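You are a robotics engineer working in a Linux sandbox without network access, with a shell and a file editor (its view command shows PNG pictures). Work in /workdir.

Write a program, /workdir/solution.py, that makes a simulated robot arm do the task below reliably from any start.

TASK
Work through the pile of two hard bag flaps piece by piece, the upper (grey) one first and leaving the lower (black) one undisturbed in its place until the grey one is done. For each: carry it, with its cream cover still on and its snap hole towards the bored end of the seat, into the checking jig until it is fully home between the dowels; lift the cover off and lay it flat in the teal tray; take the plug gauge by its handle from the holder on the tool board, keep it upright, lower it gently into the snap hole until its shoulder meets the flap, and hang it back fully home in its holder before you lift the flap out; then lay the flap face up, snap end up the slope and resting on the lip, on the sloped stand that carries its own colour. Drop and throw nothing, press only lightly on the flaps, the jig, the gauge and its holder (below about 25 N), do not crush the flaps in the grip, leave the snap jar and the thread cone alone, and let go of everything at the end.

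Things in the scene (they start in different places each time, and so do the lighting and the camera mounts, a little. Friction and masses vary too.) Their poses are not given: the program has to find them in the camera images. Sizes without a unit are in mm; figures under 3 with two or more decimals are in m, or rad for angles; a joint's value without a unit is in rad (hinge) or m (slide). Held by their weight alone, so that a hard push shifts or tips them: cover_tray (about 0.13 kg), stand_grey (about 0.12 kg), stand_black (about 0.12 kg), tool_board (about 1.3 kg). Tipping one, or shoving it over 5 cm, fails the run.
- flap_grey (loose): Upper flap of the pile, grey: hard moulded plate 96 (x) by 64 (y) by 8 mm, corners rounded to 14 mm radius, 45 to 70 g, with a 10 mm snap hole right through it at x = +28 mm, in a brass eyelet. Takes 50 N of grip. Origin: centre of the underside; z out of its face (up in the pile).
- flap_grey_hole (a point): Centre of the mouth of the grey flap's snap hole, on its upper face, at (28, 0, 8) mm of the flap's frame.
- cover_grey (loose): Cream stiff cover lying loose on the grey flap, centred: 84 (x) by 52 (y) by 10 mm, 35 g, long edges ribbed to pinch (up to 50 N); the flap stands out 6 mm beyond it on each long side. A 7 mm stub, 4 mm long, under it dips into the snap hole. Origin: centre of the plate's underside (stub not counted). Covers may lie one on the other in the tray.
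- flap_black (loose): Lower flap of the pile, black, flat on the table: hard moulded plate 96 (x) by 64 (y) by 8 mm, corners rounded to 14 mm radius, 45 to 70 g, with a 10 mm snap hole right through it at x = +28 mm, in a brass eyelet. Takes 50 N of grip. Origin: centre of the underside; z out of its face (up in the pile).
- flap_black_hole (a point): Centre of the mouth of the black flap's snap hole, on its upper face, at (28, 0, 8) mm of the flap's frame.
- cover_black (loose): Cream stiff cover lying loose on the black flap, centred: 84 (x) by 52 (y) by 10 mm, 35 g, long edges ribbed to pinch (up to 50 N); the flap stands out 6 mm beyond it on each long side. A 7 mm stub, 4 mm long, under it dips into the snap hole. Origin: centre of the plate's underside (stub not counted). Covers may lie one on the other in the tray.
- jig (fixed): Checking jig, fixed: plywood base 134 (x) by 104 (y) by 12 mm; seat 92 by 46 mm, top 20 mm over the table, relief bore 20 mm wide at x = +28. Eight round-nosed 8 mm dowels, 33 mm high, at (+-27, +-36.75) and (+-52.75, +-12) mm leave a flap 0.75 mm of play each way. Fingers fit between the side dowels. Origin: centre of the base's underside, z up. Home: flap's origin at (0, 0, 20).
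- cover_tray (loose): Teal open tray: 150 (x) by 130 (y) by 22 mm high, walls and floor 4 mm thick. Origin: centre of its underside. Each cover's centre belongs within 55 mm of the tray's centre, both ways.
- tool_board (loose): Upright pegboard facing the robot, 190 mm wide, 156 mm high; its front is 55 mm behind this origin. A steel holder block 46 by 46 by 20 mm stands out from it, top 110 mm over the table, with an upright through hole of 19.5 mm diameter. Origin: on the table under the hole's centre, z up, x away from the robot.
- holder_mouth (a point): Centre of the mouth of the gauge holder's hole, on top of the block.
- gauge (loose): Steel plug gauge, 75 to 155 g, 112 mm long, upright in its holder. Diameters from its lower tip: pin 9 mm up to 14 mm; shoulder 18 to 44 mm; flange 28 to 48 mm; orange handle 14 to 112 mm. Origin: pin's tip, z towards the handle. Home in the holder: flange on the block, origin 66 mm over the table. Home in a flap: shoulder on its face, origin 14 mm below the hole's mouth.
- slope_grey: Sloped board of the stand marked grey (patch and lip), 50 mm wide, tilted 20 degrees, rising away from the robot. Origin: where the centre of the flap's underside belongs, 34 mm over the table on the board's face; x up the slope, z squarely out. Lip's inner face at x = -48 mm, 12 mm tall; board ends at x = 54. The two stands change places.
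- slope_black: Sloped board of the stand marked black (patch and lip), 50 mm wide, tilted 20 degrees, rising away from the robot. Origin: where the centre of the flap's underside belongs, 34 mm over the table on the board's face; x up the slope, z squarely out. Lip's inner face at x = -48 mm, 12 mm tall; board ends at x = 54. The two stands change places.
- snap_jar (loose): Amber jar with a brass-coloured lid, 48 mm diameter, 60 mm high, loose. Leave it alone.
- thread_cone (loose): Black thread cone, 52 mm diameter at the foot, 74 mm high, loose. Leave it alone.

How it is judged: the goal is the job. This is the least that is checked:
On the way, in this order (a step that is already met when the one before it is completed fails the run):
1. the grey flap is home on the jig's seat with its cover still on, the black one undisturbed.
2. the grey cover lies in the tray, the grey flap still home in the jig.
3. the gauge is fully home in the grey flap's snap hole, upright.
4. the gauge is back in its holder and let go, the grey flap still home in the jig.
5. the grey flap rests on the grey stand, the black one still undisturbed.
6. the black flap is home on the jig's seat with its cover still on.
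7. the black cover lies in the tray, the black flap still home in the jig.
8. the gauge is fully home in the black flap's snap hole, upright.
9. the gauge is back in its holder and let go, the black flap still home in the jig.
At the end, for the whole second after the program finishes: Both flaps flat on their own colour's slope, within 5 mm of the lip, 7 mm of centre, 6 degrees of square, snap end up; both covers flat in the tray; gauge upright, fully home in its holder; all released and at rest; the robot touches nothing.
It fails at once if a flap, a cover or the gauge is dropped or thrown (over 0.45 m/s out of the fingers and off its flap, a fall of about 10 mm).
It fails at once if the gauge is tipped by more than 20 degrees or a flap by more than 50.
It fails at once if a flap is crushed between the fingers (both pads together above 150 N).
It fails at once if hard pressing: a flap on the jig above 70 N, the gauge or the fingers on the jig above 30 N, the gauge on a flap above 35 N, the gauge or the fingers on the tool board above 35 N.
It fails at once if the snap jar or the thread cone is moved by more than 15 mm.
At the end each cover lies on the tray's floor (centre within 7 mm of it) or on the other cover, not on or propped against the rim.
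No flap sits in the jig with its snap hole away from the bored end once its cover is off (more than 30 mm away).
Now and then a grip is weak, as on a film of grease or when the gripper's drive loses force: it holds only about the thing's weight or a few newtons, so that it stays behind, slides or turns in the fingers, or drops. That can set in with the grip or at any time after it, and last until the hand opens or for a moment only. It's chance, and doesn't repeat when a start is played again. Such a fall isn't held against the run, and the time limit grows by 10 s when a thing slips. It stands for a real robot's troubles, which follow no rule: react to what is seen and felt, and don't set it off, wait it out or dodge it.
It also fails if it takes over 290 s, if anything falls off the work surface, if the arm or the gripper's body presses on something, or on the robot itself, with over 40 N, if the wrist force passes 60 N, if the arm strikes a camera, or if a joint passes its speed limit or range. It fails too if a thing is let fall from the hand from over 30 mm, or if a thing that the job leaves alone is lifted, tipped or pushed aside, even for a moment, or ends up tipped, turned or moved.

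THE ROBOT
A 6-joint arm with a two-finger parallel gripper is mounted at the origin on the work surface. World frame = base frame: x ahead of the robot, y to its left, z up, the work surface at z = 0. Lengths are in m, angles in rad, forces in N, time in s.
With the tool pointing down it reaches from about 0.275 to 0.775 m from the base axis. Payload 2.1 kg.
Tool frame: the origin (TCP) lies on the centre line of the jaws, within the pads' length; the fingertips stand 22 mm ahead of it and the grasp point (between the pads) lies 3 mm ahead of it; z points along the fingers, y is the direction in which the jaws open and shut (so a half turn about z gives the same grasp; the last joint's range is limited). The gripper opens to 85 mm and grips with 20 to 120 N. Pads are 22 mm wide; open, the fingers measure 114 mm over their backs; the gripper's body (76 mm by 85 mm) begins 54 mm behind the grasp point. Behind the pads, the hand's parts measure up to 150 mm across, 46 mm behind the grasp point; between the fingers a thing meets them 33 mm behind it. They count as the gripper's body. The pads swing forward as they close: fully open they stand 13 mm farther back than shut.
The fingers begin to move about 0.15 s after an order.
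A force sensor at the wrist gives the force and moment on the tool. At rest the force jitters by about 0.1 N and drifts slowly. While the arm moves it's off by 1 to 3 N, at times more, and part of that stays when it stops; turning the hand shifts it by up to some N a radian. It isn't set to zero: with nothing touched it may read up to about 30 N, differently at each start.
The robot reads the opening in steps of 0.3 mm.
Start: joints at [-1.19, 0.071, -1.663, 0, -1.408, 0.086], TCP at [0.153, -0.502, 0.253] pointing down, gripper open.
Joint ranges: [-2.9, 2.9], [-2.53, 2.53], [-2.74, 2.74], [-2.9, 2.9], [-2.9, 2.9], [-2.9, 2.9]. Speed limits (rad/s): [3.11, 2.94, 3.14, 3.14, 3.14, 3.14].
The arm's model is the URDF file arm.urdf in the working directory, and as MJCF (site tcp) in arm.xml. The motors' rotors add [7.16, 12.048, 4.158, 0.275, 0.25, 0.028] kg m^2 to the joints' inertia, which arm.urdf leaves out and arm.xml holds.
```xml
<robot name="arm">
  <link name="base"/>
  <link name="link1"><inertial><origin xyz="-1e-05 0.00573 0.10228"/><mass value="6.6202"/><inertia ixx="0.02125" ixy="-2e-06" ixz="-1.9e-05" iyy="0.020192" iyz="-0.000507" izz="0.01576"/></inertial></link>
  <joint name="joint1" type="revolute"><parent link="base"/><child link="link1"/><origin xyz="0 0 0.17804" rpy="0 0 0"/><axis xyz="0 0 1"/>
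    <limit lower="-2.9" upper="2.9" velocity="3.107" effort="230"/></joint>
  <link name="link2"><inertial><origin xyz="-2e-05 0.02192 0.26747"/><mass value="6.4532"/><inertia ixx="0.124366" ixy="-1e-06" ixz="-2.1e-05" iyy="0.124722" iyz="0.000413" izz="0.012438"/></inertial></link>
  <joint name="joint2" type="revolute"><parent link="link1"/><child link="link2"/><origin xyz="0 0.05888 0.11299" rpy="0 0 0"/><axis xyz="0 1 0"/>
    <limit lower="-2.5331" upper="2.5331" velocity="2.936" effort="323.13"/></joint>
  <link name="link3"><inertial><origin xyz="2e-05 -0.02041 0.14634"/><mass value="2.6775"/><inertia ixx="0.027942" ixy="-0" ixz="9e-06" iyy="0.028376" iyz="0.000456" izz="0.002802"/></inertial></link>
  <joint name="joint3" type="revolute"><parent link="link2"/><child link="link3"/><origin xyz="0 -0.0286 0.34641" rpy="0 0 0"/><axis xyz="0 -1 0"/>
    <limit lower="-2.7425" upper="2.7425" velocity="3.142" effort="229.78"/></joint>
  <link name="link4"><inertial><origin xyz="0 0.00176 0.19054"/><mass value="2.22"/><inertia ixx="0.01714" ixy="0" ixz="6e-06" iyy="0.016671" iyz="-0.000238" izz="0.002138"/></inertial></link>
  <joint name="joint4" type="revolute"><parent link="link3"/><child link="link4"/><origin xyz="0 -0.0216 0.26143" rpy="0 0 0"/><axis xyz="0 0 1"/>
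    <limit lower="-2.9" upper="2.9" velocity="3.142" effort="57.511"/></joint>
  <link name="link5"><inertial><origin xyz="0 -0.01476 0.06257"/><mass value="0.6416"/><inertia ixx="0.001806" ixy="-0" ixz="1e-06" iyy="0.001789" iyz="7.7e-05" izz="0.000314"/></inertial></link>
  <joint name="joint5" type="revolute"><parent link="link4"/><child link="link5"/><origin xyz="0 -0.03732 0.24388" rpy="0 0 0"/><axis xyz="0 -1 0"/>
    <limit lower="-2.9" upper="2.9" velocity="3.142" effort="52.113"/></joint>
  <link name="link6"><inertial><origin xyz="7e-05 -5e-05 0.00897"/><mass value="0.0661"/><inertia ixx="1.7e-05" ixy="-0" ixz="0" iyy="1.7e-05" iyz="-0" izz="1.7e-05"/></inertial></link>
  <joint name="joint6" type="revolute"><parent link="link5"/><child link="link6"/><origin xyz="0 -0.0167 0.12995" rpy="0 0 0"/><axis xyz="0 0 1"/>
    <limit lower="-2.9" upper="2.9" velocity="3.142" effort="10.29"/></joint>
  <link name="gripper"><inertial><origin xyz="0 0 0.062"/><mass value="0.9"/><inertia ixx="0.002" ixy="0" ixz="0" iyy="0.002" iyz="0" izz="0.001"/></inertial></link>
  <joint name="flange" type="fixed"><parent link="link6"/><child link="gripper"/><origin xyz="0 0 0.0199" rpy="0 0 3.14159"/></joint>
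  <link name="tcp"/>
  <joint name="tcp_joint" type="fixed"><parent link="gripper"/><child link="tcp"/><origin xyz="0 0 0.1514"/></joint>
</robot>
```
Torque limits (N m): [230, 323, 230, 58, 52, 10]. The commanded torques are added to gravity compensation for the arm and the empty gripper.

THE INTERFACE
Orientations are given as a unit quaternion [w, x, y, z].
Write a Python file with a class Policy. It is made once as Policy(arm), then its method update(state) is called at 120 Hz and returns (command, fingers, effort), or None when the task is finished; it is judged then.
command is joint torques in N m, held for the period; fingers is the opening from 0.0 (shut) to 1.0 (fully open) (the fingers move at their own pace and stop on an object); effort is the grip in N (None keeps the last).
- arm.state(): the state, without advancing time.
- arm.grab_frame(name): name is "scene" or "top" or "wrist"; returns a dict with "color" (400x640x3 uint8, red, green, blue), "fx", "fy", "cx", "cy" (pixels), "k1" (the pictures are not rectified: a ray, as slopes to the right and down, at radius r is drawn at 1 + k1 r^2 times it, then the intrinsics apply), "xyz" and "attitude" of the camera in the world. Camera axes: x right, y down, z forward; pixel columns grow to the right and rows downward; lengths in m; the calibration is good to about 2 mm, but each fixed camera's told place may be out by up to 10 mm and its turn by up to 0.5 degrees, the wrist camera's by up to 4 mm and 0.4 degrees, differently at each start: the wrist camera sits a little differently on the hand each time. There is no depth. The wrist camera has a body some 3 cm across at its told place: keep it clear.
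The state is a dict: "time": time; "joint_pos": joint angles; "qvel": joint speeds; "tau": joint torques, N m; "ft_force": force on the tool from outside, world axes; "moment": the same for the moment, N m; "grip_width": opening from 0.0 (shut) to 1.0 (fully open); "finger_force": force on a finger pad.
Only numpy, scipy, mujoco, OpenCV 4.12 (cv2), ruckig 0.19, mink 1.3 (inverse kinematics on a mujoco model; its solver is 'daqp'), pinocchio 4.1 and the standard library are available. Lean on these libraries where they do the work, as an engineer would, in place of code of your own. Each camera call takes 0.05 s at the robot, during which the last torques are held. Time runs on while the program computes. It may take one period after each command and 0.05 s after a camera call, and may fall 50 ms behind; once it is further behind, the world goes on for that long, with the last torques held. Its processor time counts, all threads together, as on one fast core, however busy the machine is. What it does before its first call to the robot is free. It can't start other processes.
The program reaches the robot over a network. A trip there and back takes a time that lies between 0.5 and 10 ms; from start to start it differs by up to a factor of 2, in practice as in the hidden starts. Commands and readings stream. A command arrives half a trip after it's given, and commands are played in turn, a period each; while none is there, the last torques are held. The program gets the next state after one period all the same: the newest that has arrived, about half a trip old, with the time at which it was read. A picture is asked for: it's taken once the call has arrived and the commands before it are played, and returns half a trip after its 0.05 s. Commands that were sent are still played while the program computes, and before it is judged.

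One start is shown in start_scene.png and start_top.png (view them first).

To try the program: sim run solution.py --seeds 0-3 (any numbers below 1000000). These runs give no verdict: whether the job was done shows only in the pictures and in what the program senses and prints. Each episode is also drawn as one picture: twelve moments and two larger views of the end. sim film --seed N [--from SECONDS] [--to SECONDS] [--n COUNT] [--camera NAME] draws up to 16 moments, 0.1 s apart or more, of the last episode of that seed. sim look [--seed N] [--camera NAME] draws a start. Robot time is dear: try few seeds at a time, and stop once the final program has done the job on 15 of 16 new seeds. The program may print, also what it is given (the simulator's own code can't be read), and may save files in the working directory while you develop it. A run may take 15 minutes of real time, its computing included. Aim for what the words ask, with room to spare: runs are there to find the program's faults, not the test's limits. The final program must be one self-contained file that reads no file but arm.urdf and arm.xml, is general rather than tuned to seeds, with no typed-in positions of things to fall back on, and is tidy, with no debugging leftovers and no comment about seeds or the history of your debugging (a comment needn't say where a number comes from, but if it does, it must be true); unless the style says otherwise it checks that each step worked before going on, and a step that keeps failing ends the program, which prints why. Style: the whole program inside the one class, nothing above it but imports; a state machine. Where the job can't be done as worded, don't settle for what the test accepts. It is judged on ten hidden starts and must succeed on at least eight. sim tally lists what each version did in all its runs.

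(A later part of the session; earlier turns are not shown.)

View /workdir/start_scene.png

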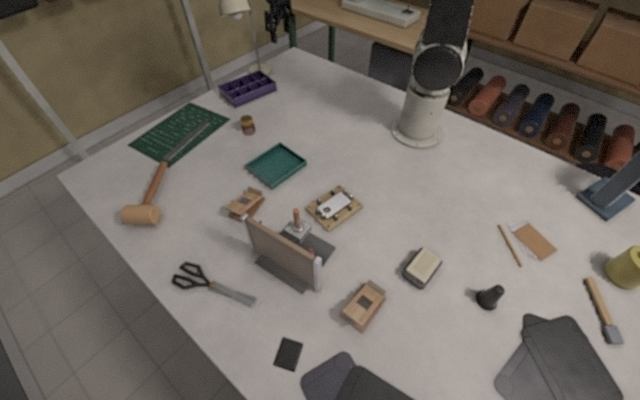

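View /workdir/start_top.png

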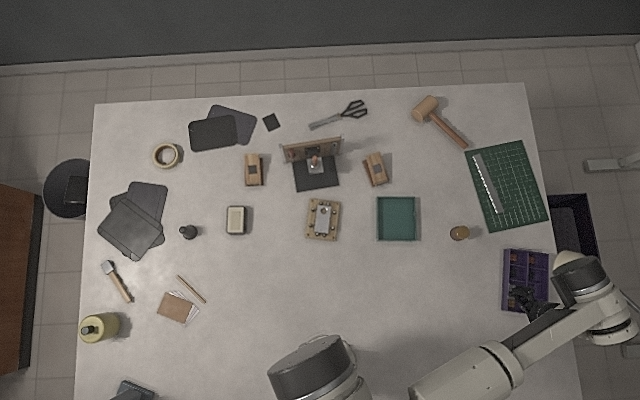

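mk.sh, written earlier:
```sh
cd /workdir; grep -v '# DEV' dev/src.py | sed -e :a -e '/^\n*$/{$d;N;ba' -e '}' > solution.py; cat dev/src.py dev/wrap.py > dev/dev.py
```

```bash
cd /workdir; cat dev/inj.txt; echo; cat dev/mk.sh; cat dev/ed.py; sed -n 1,420p dev/src.py
```

```bash
cd /workdir; sed -n 421,760p dev/src.py
```

```bash
cd /workdir; sed -n '761,$p' dev/src.py; cat dev/wrap.py
```

```text
{'0.27980':[['grey','seat_flap',.25,.25]],
 '0.26084':[['grey','seat_flap',.4,.25]],
 '0.28505':[['grey','seat_flap',1.0,.25],['grey','stow_cover',.6,.25]],
 '0.25272':[['grey','seat_flap',.08,.25]]}

cd /workdir; grep -v '# DEV' dev/src.py | sed -e :a -e '/^\n*$/{$d;N;ba' -e '}' > solution.py; cat dev/src.py dev/wrap.py > dev/dev.py
import re
s=open('/workdir/dev/src.py').read()
def rep(a,b):
    global s
    assert s.count(a)==1,(s.count(a),a); s=s.replace(a,b)
def meth(name,text):
    global s
    a=s.index(f'    def {name}('); m=re.search(r'\n\n(?=    (def |@|# ---))|\s*\Z',s[a:])
    s=s[:a]+text.strip('\n')+s[a+m.start():]
def save(): open('/workdir/dev/src.py','w').write(s)
from collections import Counter
from types import SimpleNamespace

import cv2
import mujoco
import numpy as np
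from scipy.spatial.transform import Rotation


class Policy:
    """Checks two bag flaps in a jig with a plug gauge and lays them on their stands.

    A state machine: each state is a generator method that yields once per control period.
    It ends when its step is seen to have worked (returning the next state's name if that is
    not the usual one), and raises Fault otherwise.
    Poses are 4x4 matrices; units are SI unless mm is said.
    """

    class Fault(Exception):
        """A step did not work."""

    # state: (next state, state to go back to if it fails and the hand is empty)
    STATES = {
        "survey": ("calibrate", "survey"),
        "calibrate": ("locate_fixtures", "calibrate"),
        "locate_fixtures": ("find_flap", "locate_fixtures"),
        "find_flap": ("fetch_flap", "find_flap"),
        "fetch_flap": ("seat_flap", "find_flap"),
        "seat_flap": ("fetch_cover", "find_flap"),
        "fetch_cover": ("stow_cover", "fetch_cover"),
        "stow_cover": ("find_hole", "fetch_cover"),
        "find_hole": ("fetch_gauge", "find_hole"),
        "fetch_gauge": ("plug_hole", "fetch_gauge"),
        "plug_hole": ("withdraw_gauge", "fetch_gauge"),
        "withdraw_gauge": ("hang_gauge", "withdraw_gauge"),
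        "hang_gauge": ("unload_flap", "withdraw_gauge"),
        "unload_flap": ("shelve_flap", "unload_flap"),
        "shelve_flap": ("next_piece", "unload_flap"),
        "next_piece": ("find_flap", "next_piece"),
        # If a slip has knocked a cover off its flap too early, it is put on again.
        "uncover_flap": ("fetch_stray_cover", "find_flap"),
        "fetch_stray_cover": ("refit_cover", "fetch_stray_cover"),
        "refit_cover": ("find_flap", "fetch_stray_cover"),
    }
    TRIES = 6

    PERIOD = 1 / 120
    REACH = 0.275, 0.775
    DOWN = np.diag([1.0, -1.0, -1.0, 1.0])
    SLOPE = np.radians(20)
    STROKE = 0.085
    TOUCH = 3.5  # the push that counts as contact

    # Joint servo: natural frequency, dry and viscous friction, error that calls for all the dry friction.
    OMEGA = np.array([20, 20, 20, 22, 22, 26.0])
    DRY = np.array([1.5, 2.8, 2.0, 0.47, 0.36, 0.085])
    VISCOUS = np.array([1.5, 2.5, 2.0, 0.3, 0.26, 0.15])
    SLACK = np.array([0.15, 0.15, 0.2, 0.4, 0.4, 1.0]) / 1000

    # width, effort: of the grip; tips: height of the fingertips over the thing's origin;
    # pivot: height of the middle of the pads' contact; slide: the most it can slide and still be held;
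    # shows: share of its edges seen in the hand; unsure: error of that sight in x, z, pitch and yaw.
    FLAP = SimpleNamespace(width=0.064, effort=25, tips=-0.006, pivot=0.004, slide=0.012,
                           shows=0.55, unsure=(0.0015, 0.002, 0.06, 0.025))
    COVER = SimpleNamespace(width=0.052, effort=20, tips=0.0012, pivot=0.005, slide=0.009,
                            shows=0.5, unsure=(0.002, 0.0025, 0.06, 0.04))
    GAUGE = SimpleNamespace(width=0.014, effort=40, tips=0.070, pivot=0.089, slide=0.036,
                            shows=0.75, unsure=(0.0012, 0.002, 0.02, np.inf))
    GRIPS = {"covered flap": FLAP, "flap": FLAP, "cover": COVER, "gauge": GAUGE}

    # Shifts in mm to try when an insertion is blocked; the pads fix y better than x.
    HUNT = ((0, 0), (0.8, 0), (-0.8, 0), (0, 0.7), (0, -0.7), (1.6, 0), (-1.6, 0))

    # How far a guessed pose may be out, along and about the thing's axes.
    LEVEL = (0.005, 0.005, 0, 0, 0, 0.1)
    FREE = (0.005, 0.005, 0.005, 0.1, 0.1, 0.1)
    TUMBLED = (0.01, 0.01, 0.015, 0.3, 0.3, 0.2)
    HANGING = (0.0001, 0.001, 0.003, 0.003, 0.05, 0)
    MOUNT = (0.004, 0.004, 0.004, 0.007, 0.007, 0.007)
    PINCHED = (0.003, 0.001, 0.003, 0.003, 0.05, 0.02)

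    # Picture channels, all relative to the table: brightness, red minus blue, green minus red.
    LIGHT, WARM, GREEN = np.eye(3)

    # How things look from above: faces (x0, x1, half width, z in mm; shade and hue less the table's).
    CREAM, DARK, ORANGE = (0.0, 0.19, -0.04), (-0.5, 0.0, 0.0), (-0.15, 0.55, -0.4)
    TEAL = (-0.4, -0.4, 0.55)
    FACES = {
        "jig": [(-67, 67, 52, 12, (-0.1, 0.38, -0.12)), (-46, 46, 23, 20, (-0.1, 0.0, 0.0))],
        "tray": [(-75, 75, 65, 22, TEAL)],
        "stand": [(-57, 54, 27, 0, (-0.15, 0.5, -0.26)), (-14, 14, 14, 0, (-0.4, 0.0, 0.0))],
        "board": [(-68, 55, 72, 8, (-0.6, 0.0, 0.0)), (55, 65, 95, 156, (-0.15, 0.35, -0.2)),
                  (-23, 23, 23, 110, (-0.2, 0.0, 0.0)), (-6, 6, 6, 178, ORANGE)],
        "covered flap": [(-50, 50, 34, 8, DARK), (-42, 42, 26, 18, CREAM)],
    }

    def __init__(self, arm):
        cv2.setNumThreads(1)
        self.model = mujoco.MjModel.from_xml_path("arm.xml")
        self.model.opt.gravity[:] = 0
        self.data = mujoco.MjData(self.model)
        self.edges = self.make_edges()
        self.arm = arm
        self.now = arm.state()

        self.joints = np.array(self.now["joint_pos"])
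        self.speeds, self.accels, self.integral = np.zeros((3, 6))
        self.target = self.forward(self.joints)
        self.parked = True
        self.force = self.tare = np.array(self.now["ft_force"])
        self.moment = np.array(self.now["moment"])
        self.opening, self.effort = self.STROKE, 20

        self.mount = None      # the wrist camera in the tool frame
        self.candidates = {}   # kind: rough poses from the top camera, best first
        self.at = {}           # kind: last known pose
        self.stands = {}       # colour: pose of the slope
        self.holding = None    # kind of the thing in the hand
        self.held = None       # its pose in the tool frame
        self.pieces = ["grey", "black"]
        self.weak = False      # the pads press with far less than the force asked for
        self.fallen = False    # the thing being worked on may lie anyhow
        self.others = []       # poses of its look-alikes
        self.way_out = None    # opening and distance with which the hand gets clear of things

        self.failures = Counter()
        self.enter("survey")

    def enter(self, state):
        self.state, self.step = state, getattr(self, state)()

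    def update(self, state):
        self.now = state
        self.force = self.force + 0.5 * (state["ft_force"] - self.force)
        self.moment = self.moment + 0.3 * (state["moment"] - self.moment)
        try:
            next(self.step)
        except StopIteration as end:
            if not self.pieces:
                print(f"Done after {state['time']:.0f} s.")
                return None
            self.enter(end.value or self.STATES[self.state][0])
        except self.Fault as fault:
            self.halt()
            print(f"{state['time']:.1f} s, {self.pieces[0]} flap, {self.state}: {fault}")
            self.failures[self.state] += 1
            if self.failures[self.state] >= self.TRIES:
                print(f"Giving up: {self.state} failed {self.TRIES} times.")
                return None
            self.enter(self.state if self.holding else self.STATES[self.state][1])
        return self.torques(), self.opening / self.STROKE, self.effort

    # ------------------------------------------------------------------ states

    def survey(self):
        """Rough places of everything, from the top camera."""
        frame = self.develop(self.arm.grab_frame("top"))
        middle = np.mean(self.REACH)
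        for kind, height, pitch, turn in (("jig", 0, 0, 75), ("tray", 0, 0, 75), ("board", 0, 0, 45),
                                          ("stand", 0.034, -self.SLOPE, 45), ("covered flap", 0.018, 0, 75)):
            rough = self.search(frame, kind, self.pose(middle, 0, height, 0, pitch), middle,
                                self.turns(turn, 15), 0.005, 4)
            found = [self.search(frame, kind, pose, 0.014, self.turns(12, 3), 0.002)[0] for _, pose in rough]
            self.candidates[kind] = [pose for score, pose in sorted(found, key=lambda hit: -hit[0]) if score > 0.15]
            if not self.candidates[kind]:
                raise self.Fault(f"the top camera shows no {kind}")
            yield

    def calibrate(self):
        """The jig's pose and the wrist camera's true place, from views all around the jig."""
        rough = self.candidates["jig"][0]
        frames = []
        for yaw, height, ahead, aside in ((-1.4, 0.33, 0.12, -0.1), (-1.4, 0.21, 0.03, 0), (0, 0.19, 0.025, 0),
                                          (1.4, 0.21, 0.03, 0), (0.6, 0.34, 0.08, -0.14)):
            frames.append((yield from self.look(self.pose(*rough[:3, 3], yaw), height, ahead, aside)))
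        rough, _ = self.spot(frames[2], "jig", rough)
        jig, share = self.fit(frames, "jig", rough, self.LEVEL, (20, 12, 7, 4, 2.5, 2.5), self.MOUNT)
        if share < 0.6:
            self.mount = None
            raise self.Fault("the views of the jig do not agree")
        self.seat = jig @ self.pose(z=0.020)

    def locate_fixtures(self):
        """Close looks at the gauge in its holder, the stands, the tray and the pile."""
        self.candidates["gauge"] = [board @ self.pose(z=0.066) for board in self.candidates["board"]]
        (self.holder, _), = yield from self.confirm("gauge", 0.27, 0.005)
        self.at["gauge"] = self.holder
        stands = yield from self.confirm("stand", 0.305, 0.03, 2)
        shades = [self.brightness(frame, slope, 0.01, 0.01)
                  / self.brightness(frame, slope @ self.pose(x=0.025), 0.007, 0.01) for slope, frame in stands]
        self.stands = {"black": stands[np.argmin(shades)][0], "grey": stands[np.argmax(shades)][0]}
        self.note(f"shades {np.array(shades)}")  # DEV
        (tray, _), = yield from self.confirm("tray", 0.34, 0.05)
        self.berth = tray @ self.pose(0, 0.004, 0.0064, 0, -np.arctan(4 / 70))
        (self.at["covered flap"], _), = yield from self.confirm("covered flap", 0.21, 0.035)
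        self.others = [self.at["covered flap"] @ self.pose(z=-0.018)]

    def find_flap(self):
        """The cover is the easier to see, but only the rim around it tells how the flap lies."""
        frames = yield from self.find("covered flap")
        seen = self.at["covered flap"]
        self.at["cover"] = seen @ self.pose(z=0.008)
        swings = [seen @ self.pose(x=0.028, yaw=turn) @ self.pose(x=-0.028)
                  for turn in self.turns(48 if self.fallen else 6, 6)]
        flap, share = self.best_fit(frames, "rim", swings, self.LEVEL)
        if share < 0.42:
            return "uncover_flap"
        self.at["covered flap"] = self.at["flap"] = flap
        return None if self.near(seen, flap, 0.0045, 0.11) else "fetch_stray_cover"

    def fetch_flap(self):
        if not self.holding:
            yield from self.pinch("covered flap")
        yield from self.lift()

    def seat_flap(self):
        yield from self.carry(self.seat, 0.022)
        yield from self.insert(self.seat, 0.015)
        yield from self.release()
        yield from self.verify("covered flap", self.seat, 0.005, 0.15)
        self.at["cover"] = self.at["covered flap"] @ self.pose(z=0.008)
        self.at["flap"] = self.seat

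    def fetch_cover(self):
        yield from self.fetch("cover")

    def stow_cover(self):
        """The first cover rests on its stub and one end; the second lies across it, its stub overhanging."""
        berth = self.berth
        yield from self.carry(berth, 0.008)
        yield from self.insert(berth, 0.008, 0.006)
        yield from self.release()
        yield from self.verify("cover", berth, 0.008, 0.14)
        self.others.append(berth)
        self.berth = self.at["cover"] @ self.pose(0, -0.007, 0.010, -np.pi / 2)

    def find_hole(self):
        yield from self.verify("flap", self.seat, 0.0025, 0.06)
        self.hole = self.pose(*(self.at["flap"] @ self.pose(0.028, 0, -0.006))[:3, 3], self.yaw(self.holder))

    def fetch_gauge(self):
        yield from self.fetch("gauge")

    def plug_hole(self):
        yield from self.carry(self.hole, 0.024)
        yield from self.insert(self.hole, 0.018)
        self.at["gauge"] = self.hole

    def withdraw_gauge(self):
        yield from self.fetch("gauge")

    def hang_gauge(self):
        yield from self.carry(self.holder, 0.054)
        yield from self.insert(self.holder, 0.034)
        yield from self.release()
        yield from self.verify("gauge", self.holder, 0.003, 0.1)

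    def unload_flap(self):
        yield from self.fetch("flap")

    def shelve_flap(self):
        """The stand is entered from the front, which keeps the hand away from the tool board."""
        slope = self.stands[self.pieces[0]]
        if self.offset(self.levelled(slope), self.load())[0] < -0.04:
            yield from self.bring(self.levelled(slope) @ self.pose(-0.12, 0, 0.018))
        yield from self.bring(slope @ self.pose(0.002, 0, 0.02))
        yield from self.check_grip()
        yield from self.bring(slope @ self.pose(0.002, 0, 0.005), 0.05)
        yield from self.insert(slope @ self.pose(x=0.0002), 0.0035)
        yield from self.release()
        yield from self.verify("flap", slope, 0.004, 0.08)

    def next_piece(self):
        self.others.append(self.stands[self.pieces.pop(0)])
        self.at["covered flap"] = self.others.pop(0)
        self.failures = Counter()
        yield

    def uncover_flap(self):
        self.at["flap"], self.fallen = self.at["cover"], True
        flap, share = yield from self.find_fallen("flap")
        if share > 0.52:
            self.at["flap"] = flap
        else:
            yield from self.push_clear("cover")
        yield from self.find("flap")

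    def fetch_stray_cover(self):
        yield from self.fetch("cover")

    def refit_cover(self):
        face = self.at["flap"] @ self.pose(z=0.008)
        yield from self.carry(face, 0.010)
        yield from self.insert(face, 0.007, 0.003)
        yield from self.release()
        yield from self.verify("cover", face, 0.005, 0.15)
        self.at["covered flap"], self.fallen = self.at["flap"], True

    # ------------------------------------------------------------------ looking

    @staticmethod
    def turns(most, step):
        return np.radians(np.arange(-most, most + 1, step))

    def snap(self):
        """A wrist picture at rest. Joint friction holds the parked arm while the program computes."""
        yield from self.settle(0.001)
        self.parked = True
        yield from self.wait(0.04)
        self.tare = self.force
        frame = self.develop(self.arm.grab_frame("wrist"), self.tool())
        if self.mount is None:
            self.mount = np.linalg.solve(frame["tool"], frame["camera"])
        yield
        return frame

    def look(self, pose, height, ahead, aside=0.0):
        """A wrist picture with the camera so far above, ahead of and to the left of a pose."""
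        eye = self.levelled(pose) @ self.pose(ahead, aside, height) @ self.DOWN
        if self.mount is None:
            yield from self.snap()
        yield from self.travel(eye @ self.pose(*-self.mount[:3, 3]))
        return (yield from self.snap())

    def brightness(self, frame, pose, half_x, half_y):
        """Mean brightness of a small rectangle around a pose."""
        steps = np.linspace(-1, 1, 15)
        grid = np.dstack(np.broadcast_arrays(half_x * steps, half_y * steps[:, None], 0))
        in_camera = np.linalg.solve(self.camera(frame), pose)
        return self.sample(frame, self.project(frame, in_camera, grid))[..., 0].mean()

    def best_fit(self, frames, kind, guesses, freedom, pivot=0.0):
        fits = [self.fit(frames, kind, guess, freedom, pivot=pivot) for guess in guesses]
        return max(fits, key=lambda fit: fit[1])

    def spot(self, frame, kind, guess):
        """Pose and edge agreement of a thing that lies near a guess and at its height."""
        turns = [0] if kind == "gauge" else self.turns(18, 3)
        if kind == "jig":
            turns = np.r_[turns, turns + np.pi]
        (_, rough), = self.search(frame, kind, guess, 0.03, turns, 0.0015)
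        return self.best_fit([frame], kind, (rough, guess), self.LEVEL)

    def confirm(self, kind, height, ahead, count=1):
        """Visit the top camera's candidates until enough are real; gives (pose, frame) pairs."""
        found = []
        for rough in self.candidates[kind]:
            frame = yield from self.look(rough, height, ahead)
            pose, share = self.spot(frame, kind, rough)
            if share > 0.55:
                found.append((pose, frame))
            if len(found) == count:
                return found
        raise self.Fault(f"the wrist camera finds no {kind}")

    def find(self, kind):
        """Measure a loose thing's pose, starting from where it was last known to be; gives the frames used."""
        yield from self.back_out()
        guess = self.at[kind]
        if kind == "gauge":
            frames = [(yield from self.look(guess, 0.27, 0.0))]
            pose, share = self.spot(frames[0], kind, guess)
        else:
            if self.fallen:
                guess, _ = yield from self.find_fallen(kind)
            frames = [(yield from self.look(guess, 0.2, 0.03))]
            pose, share = self.spot(frames[0], kind, guess)
            free, _ = self.fit(frames, kind, pose, self.FREE)
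            if self.fallen or share < 0.55 or not self.near(pose, free, 0.004, 0.14):
                self.fallen = True
                frames.append((yield from self.look(pose @ self.pose(yaw=0.6), 0.24, 0.08)))
                guesses = [self.pose(z=z) @ start for start in (pose, free) for z in (0, -0.006, 0.006)]
                pose, share = self.best_fit(frames, kind, guesses, self.FREE)
        if share < 0.5:
            raise self.Fault(f"the {kind} is not to be seen")
        if kind == "covered flap" and self.back_to_front(frames[0], pose):
            pose = pose @ self.pose(yaw=np.pi)
        self.at[kind] = pose
        return frames

    def back_to_front(self, frame, pose):
        """Whether a covered flap's snap end is at -x: the cover's darker panel is set away from that end."""
        def step(x):
            outer, inner = (self.brightness(frame, pose @ self.pose(x + gap * np.sign(x), 0, 0.018), 0.0005, 0.012)
                            for gap in (0.002, -0.002))
            return outer - inner
        return min(step(0.035), step(-0.025)) > max(step(0.025), step(-0.035)) + 0.01

    def find_fallen(self, kind):
        """A rough pose and its edge agreement, from a high view around the place where the thing was lost."""
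        place = self.pose(*self.at[kind][:2, 3], 0, self.yaw(self.at[kind]))
        frame = yield from self.look(place, 0.34, 0.05)
        hits = [hit for z in (0, 0.016, 0.032) for _, hit in
                self.search(frame, kind, self.pose(z=z) @ place, 0.09, self.turns(84, 6), 0.002, 5)]
        fits = [self.fit([frame], kind, hit, self.TUMBLED) for hit in hits]
        fits = [fit for fit in fits if not any(self.near(fit[0], other, 0.014, 0.5) for other in self.others)]
        return max(fits, key=lambda fit: fit[1], default=(place, 0.0))

    def verify(self, kind, home, distance, angle):
        self.at[kind], self.fallen = home, False
        yield from self.find(kind)
        if not self.near(self.at[kind], home, distance, angle):
            raise self.Fault(f"the {kind} does not lie where it belongs")
        self.fallen = False

    # ------------------------------------------------------------------ handling

    @staticmethod
    def fingertip(width):
        """How far the fingertips stand ahead of the TCP: the pads swing on 57.5 mm links."""
        return np.sqrt(0.0575 ** 2 - (width / 2 - 0.0057) ** 2) - 0.0352

    def load(self):
        """Where the thing in the hand is meant to be."""
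        return self.target @ self.held

    def bring(self, pose, speed=0.35):
        yield from self.move(pose @ np.linalg.inv(self.held), speed)

    def fetch(self, kind):
```

```text
        if not self.holding:
            yield from self.find(kind)
            yield from self.pinch(kind)
        yield from self.lift()

    def lift(self):
        """Lift the load clear in a sound grip; from an unsound one it is put back."""
        kind = self.holding
        origin = self.at[kind]
        overhang = 0.05 * np.hypot(*origin[2, :2])
        height = 0.120 if kind == "gauge" else max(0.042, origin[2, 3] + 0.022) + overhang
        yield from self.move(self.raised(self.load(), height) @ np.linalg.inv(self.held), 0.2, lifting=True)
        broken_off = self.load()[2, 3] < height - 0.001
        slid = yield from self.check_grip(self.fallen)
        slid = slid and not self.fallen and self.failures[self.state] < 2  # else its new pose will do
        if slid or self.weak or broken_off:
            entry = np.clip(self.offset(origin, self.load())[2], 0, 0.034 if kind == "gauge" else 0.015)
            yield from self.insert(origin, entry, 0.007)
            yield from self.release()
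            raise self.Fault(f"the grip on the {kind} was unsound, so it was put back")

    def pinch(self, kind):
        """Close the fingers on a thing gently; beside a fallen one they feel their way down."""
        grip = self.GRIPS[kind]
        thing, width = self.at[kind], grip.width
        above_table = 0.0012 + abs(thing[2, 1]) * (width / 2 + 0.007) - thing[2, 3]
        along = (0, 0.009, -0.009)[self.failures[self.state] % 3] if self.fallen else 0
        grasp = thing @ self.pose(along, 0, max(grip.tips, above_table) + self.fingertip(width)) @ self.DOWN
        approach = 0.05 if kind == "gauge" else 0.03
        self.opening, self.effort = width + 0.010, grip.effort
        yield from self.travel(grasp @ self.pose(z=-approach))
        self.way_out = self.opening, approach
        if self.fallen:
            yield from self.settle()
            yield from self.press(grasp[:3, 2], approach, 0.005)
            yield from self.move(self.target @ self.pose(z=-0.0035), 0.05)
            if self.offset(thing, self.target)[2] - self.fingertip(width) > 0.004:
                yield from self.push_clear(kind)
                raise self.Fault(f"there was no room for the fingers beside the {kind}")
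        else:
            yield from self.move(grasp, 0.09)
        self.opening = width + 0.003
        yield from self.settle()
        for opening in np.linspace(width + 0.002, width - 0.003, 8):
            self.opening = opening
            yield from self.comply(0.05)
        self.opening = width - 0.007  # wide enough that a cover is not caught if its flap slips out
        yield from self.comply(0.2)
        if abs(self.now["grip_width"] * self.STROKE - width) > 0.003:
            raise self.Fault(f"the fingers did not close on the {kind}")
        self.holding, self.held = kind, np.linalg.solve(self.tool(), thing)
        self.held[1, 3] = 0  # the pads centre it

    def push_clear(self, kind):
        """Slide a fallen thing lengthwise towards the robot, with both fingertips against its far end."""
        yield from self.back_out()
        thing, self.opening = self.levelled(self.at[kind]), 0.024
        behind = thing @ self.pose(0.066, 0, 0.002 + self.fingertip(self.opening)) @ self.DOWN
        yield from self.travel(behind @ self.pose(z=-0.03))
        self.way_out = self.opening, 0.04
        yield from self.settle()
        if (yield from self.press(behind[:3, 2], 0.03, 0)):
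            yield from self.move(self.target @ self.pose(z=-0.0015), 0.05)
        self.at[kind] = thing @ self.pose(x=-0.06)
        yield from self.move(self.target @ self.pose(x=-0.115), 0.05)
        yield from self.move(self.target @ self.pose(x=0.005), 0.05)

    def check_grip(self, doubtful=False):
        """Look at the thing in the hand; if it has moved there, note its new pose and give True.

        If its pose was doubtful, the one seen is taken however little it differs.
        """
        frame = yield from self.snap()
        kind = self.holding
        if not self.feel():
            raise self.Fault(f"the {kind} slipped out of the fingers")
        grip = self.GRIPS[kind]

        def moved(pose):
            return np.any(np.abs(self.offset(self.held, pose)[[0, 2, 4, 5]]) > grip.unsure)

        pose, share = self.fit_held(frame, [self.held])
        if share < grip.shows or moved(pose):
            guesses = [self.held @ self.pose(z=grip.pivot, pitch=pitch) @ self.pose(z=-grip.pivot - slide)
                       for pitch in np.linspace(-0.36, 0.36, 7)
                       for slide in np.arange(-grip.slide / 3, grip.slide, 0.004)]
            other, other_share = self.fit_held(frame, guesses)
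            if other_share > share + 0.05:
                pose, share = other, other_share
        if share < 0.75 * grip.shows or not (moved(pose) or doubtful):
            return False
        x, z, pitch, yaw = self.offset(self.held, pose)[[0, 2, 4, 5]]  # the pads allow no other movement
        self.held = self.held @ self.pose(x, 0, z, yaw, pitch)
        self.note("MOVED IN HAND")  # DEV
        return True

    def fit_held(self, frame, guesses):
        """The load's pose in the tool frame, and its edge agreement."""
        kind, tool = self.holding, frame["tool"]
        pivot, freedom = self.GRIPS[kind].pivot, self.HANGING if kind == "gauge" else self.PINCHED
        pose, share = self.best_fit([frame], "held " + kind, tool @ np.array(guesses), freedom, pivot)
        if kind == "gauge":  # its ends tell which groove is which; the grooves alone are more exact
            pose, _ = self.fit([frame], "grooves", pose, freedom, pivot=pivot)
        if kind == "covered flap":  # the cover tells the height, but it may have swung on its stub
            flap, rim_share = self.fit([frame], "rim", pose, self.LEVEL)
            pose = flap if rim_share > 0.4 else pose
        self.note(f"   inhand {self.offset(tool @ self.held, pose) * 1e3}")  # DEV
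        return np.linalg.solve(tool, pose), share

    def carry(self, home, hover):
        """Bring the load level and across, then down to hover over its home."""
        goal = home @ self.pose(z=hover)
        height = max(goal[2, 3], self.load()[2, 3])
        yield from self.bring(self.raised(self.load(), height), 0.12)
        yield from self.bring(self.raised(goal, height))
        yield from self.check_grip()
        if height > goal[2, 3] + 0.005:
            yield from self.bring(goal, 0.15)
            yield from self.check_grip()

    def insert(self, home, entry, near=0.004):
        """Feel the load home from a height just above first contact, hunting about if it is blocked.

        A touch within near of the home height is the bottom, not an obstacle.
        """
        for x, y in self.HUNT:
            yield from self.bring(home @ self.pose(x / 1000, y / 1000, entry), 0.06)
            yield from self.settle()
            touched = yield from self.press(-home[:3, 2], self.offset(home, self.load())[2], 0.003, near)
            surprised = not touched or abs(self.offset(home, self.load())[2]) > 0.0015
            if surprised or self.holding == "gauge":
                yield from self.check_grip(surprised)
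            if self.offset(home, self.load())[2] < near:
                return
            yield from self.bring(self.load() @ self.pose(z=0.0025), 0.05)
        raise self.Fault(f"the {self.holding} does not go home")

    def release(self):
        self.holding = None
        yield from self.back_out()

    def back_out(self):
        """If the hand is down among things, open it a little and withdraw it straight."""
        if self.way_out:
            self.opening, distance = self.way_out
            yield from self.comply(0.4)
            yield from self.move(self.target @ self.pose(z=-distance), 0.15)
        self.opening, self.way_out = self.STROKE, None

    # ------------------------------------------------------------------ motion

    def wait(self, seconds):
        for _ in range(round(seconds / self.PERIOD)):
            yield

    def settle(self, distance=0.00015):
        calm = 0
        for _ in range(round(0.6 / self.PERIOD)):
            yield
            still = np.abs(self.now["qvel"]).max() < 0.005
            calm = calm + 1 if still and self.near(self.tool(), self.target, distance, 20 * distance) else 0
            if calm >= 5:
                return

    def raised(self, pose, height):
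        return self.pose(z=max(0, height - pose[2, 3])) @ pose

    def travel(self, goal):
        """Take the empty hand to a pose, over the tool board if that is in the way."""
        board = self.candidates["board"][0]
        path = np.linspace(self.offset(board, self.target)[:2], self.offset(board, goal)[:2], 20)
        height = 0.105 if np.linalg.norm(path[-1] - path[0]) > 0.1 else 0
        if np.any((path[:, 0] > -0.105) & (np.abs(path[:, 1]) < 0.19)):
            height = 0.21
        for pose in (self.raised(self.target, height), self.raised(goal, height), goal):
            yield from self.move(pose, 0.55)

    def move(self, goal, speed=0.35, lifting=False):
        """A straight minimum-jerk move that stops on a collision or when the load is lost.

        If the grip is felt to weaken, a lift is broken off and a descent slowed.
        """
        start = self.target
        six = self.offset(start, goal)
        distance, angle = np.linalg.norm(six[:3]), np.linalg.norm(six[3:])
        heading = start[:3, :3] @ six[:3] / max(distance, 1e-6)
        seconds = max(1.875 * distance / speed, angle, np.sqrt(3 * distance), np.sqrt(0.8 * angle),
                      np.cbrt(3 * distance), self.PERIOD)
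        u, pace, braking, loaded = 0.0, 1.0, False, self.holding
        while u < 1 and pace > 0:
            u = min(1, u + pace * self.PERIOD / seconds)
            self.steer(start @ self.twist(six * u ** 3 * (10 - 15 * u + 6 * u * u)))
            yield
            if (self.tare - self.force) @ heading > 7 + 8 * angle + 15 * speed:
                raise self.Fault("the hand ran into something")
            if loaded and (not self.feel() or (self.weak and lifting)):
                braking = True
            if braking:
                pace -= 0.07
            elif loaded and self.weak and heading[2] < -0.9:
                pace = max(0.4, pace - 0.07)
        self.halt()
        if loaded and not self.holding:
            raise self.Fault(f"the {loaded} slipped out of the fingers")

    def press(self, direction, depth, beyond, near=np.inf):
        """Feed slowly until something pushes back (True) or the hand is beyond the depth (False).

        The hand gives way to sideways forces and twisting. If it meets something more than near
        short of the depth, it leans on it lightly for a while, so that a taper can lead it in.
        """
        self.tare, moment = self.force, self.moment
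        velocity, gone, leaning, touched, loaded = np.zeros(3), 0.0, 0.0, False, self.holding
        while gone < depth + beyond:
            push = (self.tare - self.force) @ direction
            leaning += self.PERIOD * (push > self.TOUCH)
            touched = push > self.TOUCH and (depth - gone < near or leaning > 1.0)
            if touched:
                break
            feed = 0.007 if leaning or min(gone, depth - gone) < 0.003 else 0.018
            if push > self.TOUCH / 2:
                feed = 0.0005 * (self.TOUCH + 2 - push)
            sideways = self.force - self.tare + push * direction
            velocity += 0.25 * (feed * direction + self.give(sideways, 0.001) - velocity)
            gone += velocity @ direction * self.PERIOD
            twisting = (self.moment - moment) @ self.target[:3, 2]
            turning = np.clip(0.6 * (twisting - np.clip(twisting, -0.05, 0.05)), -0.08, 0.08) * (leaning > 0)
            self.steer(self.pose(*velocity * self.PERIOD) @ self.target @ self.pose(yaw=turning * self.PERIOD))
            yield
            if loaded and not self.feel():
                raise self.Fault(f"the {loaded} slipped out of the fingers")
        self.halt()
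        yield from self.comply(0.12)
        self.note(f"press left {(depth - gone) * 1e3:.2f} {touched} lean {leaning:.2f}")  # DEV
        return touched

    def comply(self, seconds):
        """Stay put, but give way to whatever presses on the hand."""
        velocity = np.zeros(3)
        for _ in range(round(seconds / self.PERIOD)):
            velocity += 0.5 * (self.give(self.force - self.tare, 0.0005) - velocity)
            self.steer(self.pose(*velocity * self.PERIOD) @ self.target)
            yield
        self.halt()

    @staticmethod
    def give(load, gain):
        """The velocity with which the hand yields to a load, beyond the sensor's uncertainty."""
        size = np.linalg.norm(load)
        return load * np.clip(gain * (size - 1.8), 0, 0.006) / max(size, 1e-6)

    def feel(self):
        """Read the grip. False once the fingers have closed past the load; notes where it was lost."""
        kind = self.holding
        self.weak = self.now["finger_force"] < 0.5 * self.effort
        if kind and self.now["grip_width"] * self.STROKE < self.GRIPS[kind].width - 0.004:
            load, self.holding = self.load(), None
            if kind == "gauge":
                self.at[kind] = min(self.hole, self.holder, key=lambda home: np.hypot(*self.offset(home, load)[:2]))
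            elif np.hypot(*self.offset(self.at[kind], load)[:2]) > 0.005:
                self.at[kind], self.fallen = load, True
        return self.holding is not None

    def forward(self, joints):
        self.data.qpos[:] = joints
        mujoco.mj_kinematics(self.model, self.data)
        out = np.eye(4)
        out[:3, :3], out[:3, 3] = self.data.site_xmat[0].reshape(3, 3), self.data.site_xpos[0]
        return out

    def tool(self):
        return self.forward(self.now["joint_pos"])

    def steer(self, target):
        """Advance the joint reference by one period to a tool pose."""
        joints, jacobian = self.joints + self.speeds * self.PERIOD, np.zeros((6, 6))
        for _ in range(2):
            pose = self.forward(joints)
            mujoco.mj_comPos(self.model, self.data)
            mujoco.mj_jacSite(self.model, self.data, jacobian[:3], jacobian[3:], 0)
            error = self.offset(pose, target).reshape(2, 3) @ pose[:3, :3].T
            joints = joints + np.linalg.solve(jacobian, error.ravel())
        speeds = (joints - self.joints) / self.PERIOD
        if np.any(np.abs(joints) > self.model.jnt_range[:, 1] - 0.08) or np.abs(speeds).max() > 2.7:
            raise self.Fault("the pose is out of the arm's reach")
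        self.accels = (speeds - self.speeds) / self.PERIOD
        self.joints, self.speeds, self.target, self.parked = joints, speeds, target, False

    def halt(self):
        self.speeds, self.accels = np.zeros((2, 6))

    def torques(self):
        """Computed-torque servo with friction feed-forward; the readings are about 1.5 periods late."""
        if self.parked:
            self.integral = np.zeros(6)
            return np.zeros(6)
        lag = 1.5 * self.PERIOD
        error = self.joints - self.speeds * lag - self.now["joint_pos"]
        rate = self.speeds - self.accels * lag - self.now["qvel"]
        excess = error - np.clip(error, -self.SLACK / 4, self.SLACK / 4)
        self.integral = self.integral + (6 * excess - self.integral) * self.PERIOD
        self.data.qpos[:], self.data.qvel[:] = self.now["joint_pos"], self.speeds
        self.data.qacc[:] = self.accels + self.OMEGA ** 2 * (error + self.integral) + 1.5 * self.OMEGA * rate
        mujoco.mj_inverse(self.model, self.data)
        sliding = np.clip(self.speeds / 0.004 + error / self.SLACK, -1, 1)
        return self.data.qfrc_inverse + self.DRY * sliding + self.VISCOUS * self.speeds

    # ------------------------------------------------------------------ geometry

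    @staticmethod
    def pose(x=0.0, y=0.0, z=0.0, yaw=0.0, pitch=0.0):
        out = np.eye(4)
        out[:3, :3] = Rotation.from_euler("ZY", [yaw, pitch]).as_matrix()
        out[:3, 3] = x, y, z
        return out

    @staticmethod
    def twist(six):
        """The pose made of a shift and a rotation vector."""
        out = np.eye(4)
        out[:3, :3] = cv2.Rodrigues(np.array(six[3:], float))[0]
        out[:3, 3] = six[:3]
        return out

    @staticmethod
    def offset(a, b):
        """Shift and rotation vector from pose a to pose b, in a's axes."""
        step = np.linalg.solve(a, b)
        return np.r_[step[:3, 3], Rotation.from_matrix(step[:3, :3]).as_rotvec()]

    def near(self, a, b, distance, angle):
        six = self.offset(a, b)
        return np.linalg.norm(six[:3]) < distance and np.linalg.norm(six[3:]) < angle

    @staticmethod
    def yaw(pose):
        return np.arctan2(pose[1, 0], pose[0, 0])

    def levelled(self, pose):
        return self.pose(*pose[:3, 3], self.yaw(pose))
```

```text

    # ------------------------------------------------------------------ vision

    @staticmethod
    def line(x0, y0, x1, y1, z, colour, depth=0.0):
        """Edge samples (point, outward normal, inside-minus-outside colour, wall depth) from mm.

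        The inside lies to the left on the way from (x0, y0) to (x1, y1).
        """
        length = np.hypot(x1 - x0, y1 - y0)
        points = np.linspace([x0, y0, z], [x1, y1, z], int(length / 1.5) + 2) / 1000
        rest = [(y1 - y0) / length, (x0 - x1) / length, 0, *colour, depth / 1000]
        return np.c_[points, np.tile(rest, (len(points), 1))]

    @staticmethod
    def arc(x, y, z, radius, colour, start=0, stop=360, depth=0.0):
        angle = np.radians(np.arange(start + 5, stop, 10))
        normal = np.c_[np.cos(angle), np.sin(angle), 0 * angle]
        rest = np.tile([*colour, depth / 1000], (len(angle), 1))
        return np.c_[([x, y, z] + radius * normal) / 1000, normal, rest]

    def sides(self, x0, x1, half, z, colour):
        return np.vstack([self.line(x0, -half, x1, -half, z, colour), self.line(x1, half, x0, half, z, colour)])

    def box(self, x0, x1, half, z, colour, depth=0.0, trim=3):
        sides = [(x0 + trim, -half, x1 - trim, -half), (x1, trim - half, x1, half - trim),
                 (x1 - trim, half, x0 + trim, half), (x0, half - trim, x0, trim - half)]
        return np.vstack([self.line(*side, z, colour, depth) for side in sides])

    def make_edges(self):
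        """The edges that the wrist camera can rely on, for things lying free and in the hand."""
        light, warm, green = self.LIGHT, self.WARM, self.GREEN
        eyelet = [self.arc(28, 0, 8, 8, light + 2 * warm), self.arc(28, 0, 8, 5, -light)] * 2
        stitches = [self.box(-44.5 - side * 0.7, 44.5 + side * 0.7, 28.5 + side * 0.7, 8, side * light, trim=13)
                    for side in (1, -1)]
        end_stitch = [self.line(45.2, -16, 45.2, 16, 8, light), self.line(43.8, -16, 43.8, 16, 8, -light)]
        grooves = [self.arc(0, 0, z + side * 0.9, 6.4, side * light, -40, 30)
                   for z in range(56, 105, 8) for side in (1, -1)]
        outline = self.box(-48, 48, 32, 6.5, -light - warm, 5, 13)
        corners = [self.arc(x, y, 6.5, 14, -light - warm, 90 * i, 90 * i + 90, 5)
                   for i, (x, y) in enumerate(((34, 18), (-34, 18), (-34, -18), (34, -18)))]
        flap = eyelet + stitches + [outline[::2]]
        cover = [self.box(-42, 42, 26, 8.5, warm + light / 4, np.inf), self.box(-35, 25, 15, 10, -light)[::2]]
        parts = {
            "jig": [self.box(-46, 46, 23, 20, light - warm), self.arc(28, 0, 20, 10.1, warm - light)],
            "tray": [self.box(-75, 75, 65, 22, green, 22)],
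            "stand": [self.box(-15, 15, 15, 0, -warm - light), self.line(54, -22, 54, 22, 0, warm, 6),
                      self.sides(30, 52, 25, 0, warm), self.sides(-53, -49, 25, 12, warm)],
            "gauge": [self.arc(0, 0, 111, 6.6, warm)],
            "grooves": grooves,
            "held gauge": grooves + [self.arc(0, 0, 110, 7, warm, 90, 250), self.arc(0, 0, 48.5, 6.6, warm, -50, 40)],
            "covered flap": [self.box(-42, 42, 26, 16.5, warm + light, np.inf),
                             self.box(-35, 25, 15, 18, -light)[::2]] + end_stitch,
            "held covered flap": [self.sides(-25, 39, 26, 16.5, warm + light)] + end_stitch,
            "rim": [outline] + corners + end_stitch * 2,
            "cover": cover, "held cover": cover, "flap": flap, "held flap": flap,
        }
        return {name: np.vstack(part) for name, part in parts.items()}

    def develop(self, shot, tool=None):
        """A camera frame as table-relative channels, with the camera's told pose."""
        rgb = shot["color"].astype(np.float32)
        pixels = rgb[::6, ::6].reshape(-1, 3)
        level = pixels.mean(1)
        plain = np.ptp(pixels, axis=1) < 0.2 * level
        table = np.median(pixels[plain & (level >= np.percentile(level[plain], 65))], axis=0)
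        mix = np.array([[1 / 3, 1 / 3, 1 / 3], [1, 0, -1], [-1, 1, 0]]) / table
        camera = np.eye(4)
        camera[:3, :3] = Rotation.from_quat(shot["attitude"], scalar_first=True).as_matrix()
        camera[:3, 3] = shot["xyz"]
        return dict(shot, image=cv2.transform(rgb, mix), camera=camera, tool=tool)

    def camera(self, frame):
        return frame["camera"] if frame["tool"] is None else frame["tool"] @ self.mount

    @staticmethod
    def project(frame, in_camera, points):
        """Pixels of points given in a frame whose pose in the camera is in_camera."""
        ray = points @ in_camera[:3, :3].T + in_camera[:3, 3]
        slope = ray[..., :2] / np.maximum(ray[..., 2:], 0.01)
        slope = slope * (1 + frame["k1"] * np.minimum((slope ** 2).sum(-1, keepdims=True), 2.0))
        return slope * [frame["fx"], frame["fy"]] + [frame["cx"], frame["cy"]]

    @staticmethod
    def sample(frame, pixels):
        return cv2.remap(frame["image"], pixels.astype(np.float32), None, cv2.INTER_LINEAR,
                         borderValue=(1, 0, 0))

    def search(self, frame, kind, guess, span, turns, cell, count=1):
        """Slide and turn a thing's model over a plan view around a guess; the best (score, pose) pairs.

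        The top camera's coarse picture is matched by faces, the wrist camera's by edges.
        """
        if frame["tool"] is None:
            match = self.match_faces
            points = np.array([corner for x0, x1, w, z, _ in self.FACES[kind]
                               for corner in ((x0, -w, z), (x1, -w, z), (x1, w, z), (x0, w, z))]) / 1000
        else:
            match, points = self.match_edges, self.edges[kind][:, :3]
        camera = self.camera(frame)
        centre, eye = guess[:3, 3], camera[:3, 3]
        height = centre[2] + points[:, 2].mean()
        attitudes = [self.pose(yaw=turn)[:3, :3] @ guess[:3, :3] for turn in turns]
        rays = np.array([points @ attitude.T + centre - eye for attitude in attitudes])
        shapes = (eye + rays * (height - eye[2]) / rays[..., 2:] - centre)[..., :2] / cell

        reach, border = round(span / cell), round(0.008 / cell)
        half = reach + border + int(np.abs(shapes).max()) + 2
        steps = np.arange(-half, half + 1) * cell
        grid = np.dstack(np.broadcast_arrays(centre[0] + steps, centre[1] + steps[:, None], height))
        plan = self.sample(frame, self.project(frame, np.linalg.inv(camera), grid))
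        pixel = np.linalg.norm(centre - eye) / frame["fx"] / cell
        scores = []
        for attitude, shape in zip(attitudes, shapes):
            low = np.floor(shape.min(0)).astype(int) - border
            columns, rows = np.ceil(shape.max(0)).astype(int) + border + 1 - low
            x, y = half - reach + low
            window = plan[y:y + rows + 2 * reach, x:x + columns + 2 * reach]
            scores.append(match(window, kind, shape - low, (rows, columns), attitude, pixel))

        best, which = np.max(scores, axis=0), np.argmax(scores, axis=0)
        places = grid[half - reach:half + reach + 1, half - reach:half + reach + 1, :2]
        radius = np.linalg.norm(places, axis=2)
        best[(radius < self.REACH[0]) | (radius > self.REACH[1])] = -1
        found = []
        for _ in range(count):
            _, score, _, (x, y) = cv2.minMaxLoc(best)
            pose = self.pose(*places[y, x], centre[2])
            pose[:3, :3] = attitudes[which[y, x]]
            found.append((score, pose))
            cv2.circle(best, (x, y), min(round(0.07 / cell), reach // 4), -1, -1)
        return found

    def match_faces(self, window, kind, shape, size, attitude, pixel):
        """How well the colours agree, at each shift."""
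        labels = np.zeros(size, np.uint8)
        for label, polygon in enumerate(shape.reshape(-1, 4, 2), 1):
            inward = polygon.mean(0) - polygon  # the fill includes its outline
            polygon = polygon + 0.7 * inward / np.linalg.norm(inward, axis=1, keepdims=True)
            cv2.fillConvexPoly(labels, np.int32(polygon * 16), label, shift=4)
        colours = np.float32([(0, 0, 0)] + [face[4] for face in self.FACES[kind]])
        template = cv2.GaussianBlur(colours[labels], (0, 0), pixel)
        # Small faces tell things from the clutter, so their pixels count for more.
        weight = np.float32(np.bincount(labels.ravel())[labels][..., None] ** -0.4 * [0.6, 1, 1])
        light = window[..., :1]
        seen = np.dstack([np.minimum(light - 0.85, 0), window[..., 1:] / np.maximum(light, 0.35)])
        return 1 - cv2.matchTemplate(seen, template, cv2.TM_SQDIFF, mask=weight) / np.sum((template * weight) ** 2)

    def match_edges(self, window, kind, shape, size, attitude, pixel):
        """How well the picture's gradients line up with the edges, at each shift."""
        edges = self.edges[kind]
        channel = cv2.GaussianBlur(window @ np.float32(edges[0, 6:9]), (0, 0), max(pixel, 1.0))
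        gradient = np.dstack(np.gradient(channel)[::-1])
        gradient /= np.linalg.norm(gradient, axis=2, keepdims=True) + 0.01
        inward = -(edges[:, 3:6] @ attitude.T)[:, :2] * np.sign(edges[:, 6:9] @ edges[0, 6:9])[:, None]
        template = np.zeros((*size, 2), np.float32)
        np.add.at(template, tuple(np.int32(shape.round()).T[::-1]), inward / len(edges))
        return cv2.matchTemplate(gradient, template, cv2.TM_CCORR)

    def find_edges(self, frame, edges, pose, reach):
        """Look across each model edge.

        Gives, for those found, the points, pixel normals, pixels and contrasts; then the number tried.
        """
        in_camera = np.linalg.solve(self.camera(frame), pose)
        points, normal, colour = edges[:, :3].copy(), edges[:, 3:6], edges[:, 6:9]
        wall_shows = ((np.linalg.inv(in_camera)[:3, 3] - points) * normal).sum(1) > 0
        unsure = wall_shows & np.isinf(edges[:, 9])
        points[:, 2] -= np.where(wall_shows & ~unsure, edges[:, 9], 0)
        pixels = self.project(frame, in_camera, points)
        along = self.project(frame, in_camera, points + 1e-4 * np.cross([0, 0, 1], normal)) - pixels
        across = along[:, ::-1] * [-1, 1] / np.linalg.norm(along, axis=1, keepdims=True)
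        steps = np.arange(-reach - 2, reach + 2.1, 0.5)
        track = pixels[:, None] + steps[:, None] * across[:, None]
        profile = sum(self.sample(frame, track + k * across[:, None, ::-1] * [1, -1]) for k in (-1.2, 0, 1.2)) / 3
        light = cv2.GaussianBlur(profile[..., 0], (7, 1), 1.2) + 0.01
        profile = cv2.GaussianBlur((profile * colour[:, None]).sum(-1), (7, 1), 1.2)
        fall = (profile[:, :-2] - profile[:, 2:])[:, 2:-2]
        rows, peak = np.arange(len(fall)), 1 + fall[:, 1:-1].argmax(1)
        left, top, right = (fall[rows, peak + k] for k in (-1, 0, 1))
        shift = steps[3:-3][peak] + 0.25 * (right - left) / np.maximum(2 * top - left - right, 1e-6)
        inside, outside = light[rows, peak - 1], light[rows, peak + 7]
        contrast = (inside - outside) / (inside + outside)
        size = frame["image"].shape[1::-1]
        good = ((pixels > reach + 2) & (pixels < np.subtract(size, reach + 3))).all(1)
        good &= (top >= np.maximum(left, right)) & (top > 0.012) & ~unsure
        return points[good], across[good], (pixels + shift[:, None] * across)[good], contrast[good], np.sum(~unsure)

    def fit(self, frames, kind, guess, freedom, reaches=(7, 4, 2.5, 2.5), mount_freedom=(0,) * 6, pivot=0.0):
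        """Fit a thing's edges to wrist frames; gives its pose and the share of edges that agree.

        freedom is the expected error of the guess along and about the thing's levelled axes,
        taken at the height pivot. With mount_freedom the camera's place on the hand is fitted too.
        """
        edges, mount = self.edges[kind], self.mount
        scale = np.r_[freedom, mount_freedom, 1.0]  # last: pixels by which blur swells the brighter side
        basis = np.diag(scale)[scale > 0]
        values = np.zeros(len(basis))
        level = self.levelled(guess @ self.pose(z=pivot))
        tilt = np.linalg.solve(level, guess)

        def misfit(trial):
            full = trial @ basis
            pose, eye = level @ self.twist(full[:6]) @ tilt, mount @ self.twist(full[6:12])
            return np.concatenate([
                ((self.project(f, np.linalg.solve(f["tool"] @ eye, pose), points) - seen) * across).sum(1)
                + full[12] * contrast for f, (points, across, seen, contrast, _) in zip(frames, matches)])

        pose = guess
        for reach in reaches:
            matches = [self.find_edges(frame, edges, pose, reach) for frame in frames]
            error = misfit(values)
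            slope = np.array([misfit(values + 0.01 * unit) - error
                              for unit in np.eye(len(values))]).T / 0.01
            step = np.zeros(len(values))
            for width in (1.0, 0.5, 0.3, 0.2, 0.2):
                weighted = slope.T / (1 + ((error + slope @ step) / (width * reach)) ** 2) ** 2
                step = np.linalg.solve(weighted @ slope + np.eye(len(values)), -weighted @ error - values)
            values += step
            pose = level @ self.twist((values @ basis)[:6]) @ tilt
            self.mount = mount @ self.twist((values @ basis)[6:12])
        self.dbg = (matches, misfit(values), (values @ basis)[12])  # DEV
        return pose, np.sum(np.abs(misfit(values)) < 1.0) / sum(match[-1] for match in matches)


import pickle, traceback, time
np.set_printoptions(precision=2,suppress=True,linewidth=200)
INJ=eval(open('dev/inj.txt').read())
Base=Policy; STOP=9
class Policy(Base):
    def __init__(s,arm):
        s.log=[];s.frames=[];s.ev=[];s.fits=[];s.key='x';s.t0=time.time();s.quiet=s.was=False
        Base.__init__(s,arm)
    def note(s,t): s.ev.append(f"{s.now['time']:.2f} {t}")
    def enter(s,st):
        s.tin=s.now['time']; s.note('== '+st+'  wall %.0f'%(time.time()-s.t0)); Base.enter(s,st)
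    def develop(s,shot,tool=None):
        if not s.frames: s.key='%.5f'%shot['xyz'][0]; print('key',s.key)
        s.frames.append(dict(shot,tool=tool,t=s.now['time'],state=s.state,holding=s.holding,held=s.held))
        return dict(Base.develop(s,shot,tool),id=len(s.frames)-1)
    def fit(s,frames,kind,guess,*a,**k):
        p,sc=Base.fit(s,frames,kind,guess,*a,**k)
        ids=[f['id'] for f in frames]; s.fits.append((ids,kind,guess,p,sc))
        if not s.quiet: s.note(f"fit#{len(s.fits)-1} {ids} {kind} {sc:.2f} {np.r_[p[:3,3]*1e3,Rotation.from_matrix(p[:3,:3]).as_euler('ZYX',degrees=True)]} d {s.offset(guess,p)*1e3}")
        return p,sc
    def best_fit(s,*a):
        s.quiet=True; p,sc=Base.best_fit(s,*a); s.quiet=False; s.fits.append(([f['id'] for f in a[0]],a[1],a[2][0],p,sc))
        s.note(f"best#{len(s.fits)-1} {s.fits[-1][0]} {a[1]} {sc:.2f} {np.r_[p[:3,3]*1e3,Rotation.from_matrix(p[:3,:3]).as_euler('ZYX',degrees=True)]}")
        return p,sc
    def save(s):
        open(f'dev/run_{s.key}.txt','w').write('\n'.join(s.ev)+'\n')
        pickle.dump(dict(log=np.array(s.log),frames=s.frames[:75],ev=s.ev,fits=s.fits,mount=s.mount,at=s.at,stands=s.stands),open(f'dev/run_{s.key}.pkl','wb'))
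        open(f'dev/run_{s.key}.txt','w').write('\n'.join(s.ev)+'\n')
    def update(s,st):
        try: r=Base.update(s,st)
        except Exception: print(traceback.format_exc()); r=None
        for j in INJ.get(s.key,[]):
            if r and s.pieces and (s.pieces[0],s.state)==tuple(j[:2]) and st['time']-s.tin>j[2] and len(j)==4: j.append(st['time']); s.note('INJECT')
            if r and len(j)==5 and st['time']-j[4]<j[3]: r=(r[0],r[1]+.0085/.085,r[2])
        s.log.append(np.r_[st['time'],s.tool()[:3,3],s.target[:3,3],st['ft_force'],st['grip_width']*85,st['finger_force'],st['joint_pos'],s.joints,r[0] if r else np.zeros(6),st['moment'],s.holding is not None])
        if sum(s.failures.values())>=STOP and not s.holding: r=None
        w=bool(s.holding) and st['finger_force']<10
        if w!=s.was: s.note('WEAK' if w else 'weak ends')
        s.was=w
        if time.time()-s.t0>860: print('wall limit'); r=None
        if s.key in INJ and s.state=='fetch_gauge': r=None
        if r is None: s.save()
        return r
```

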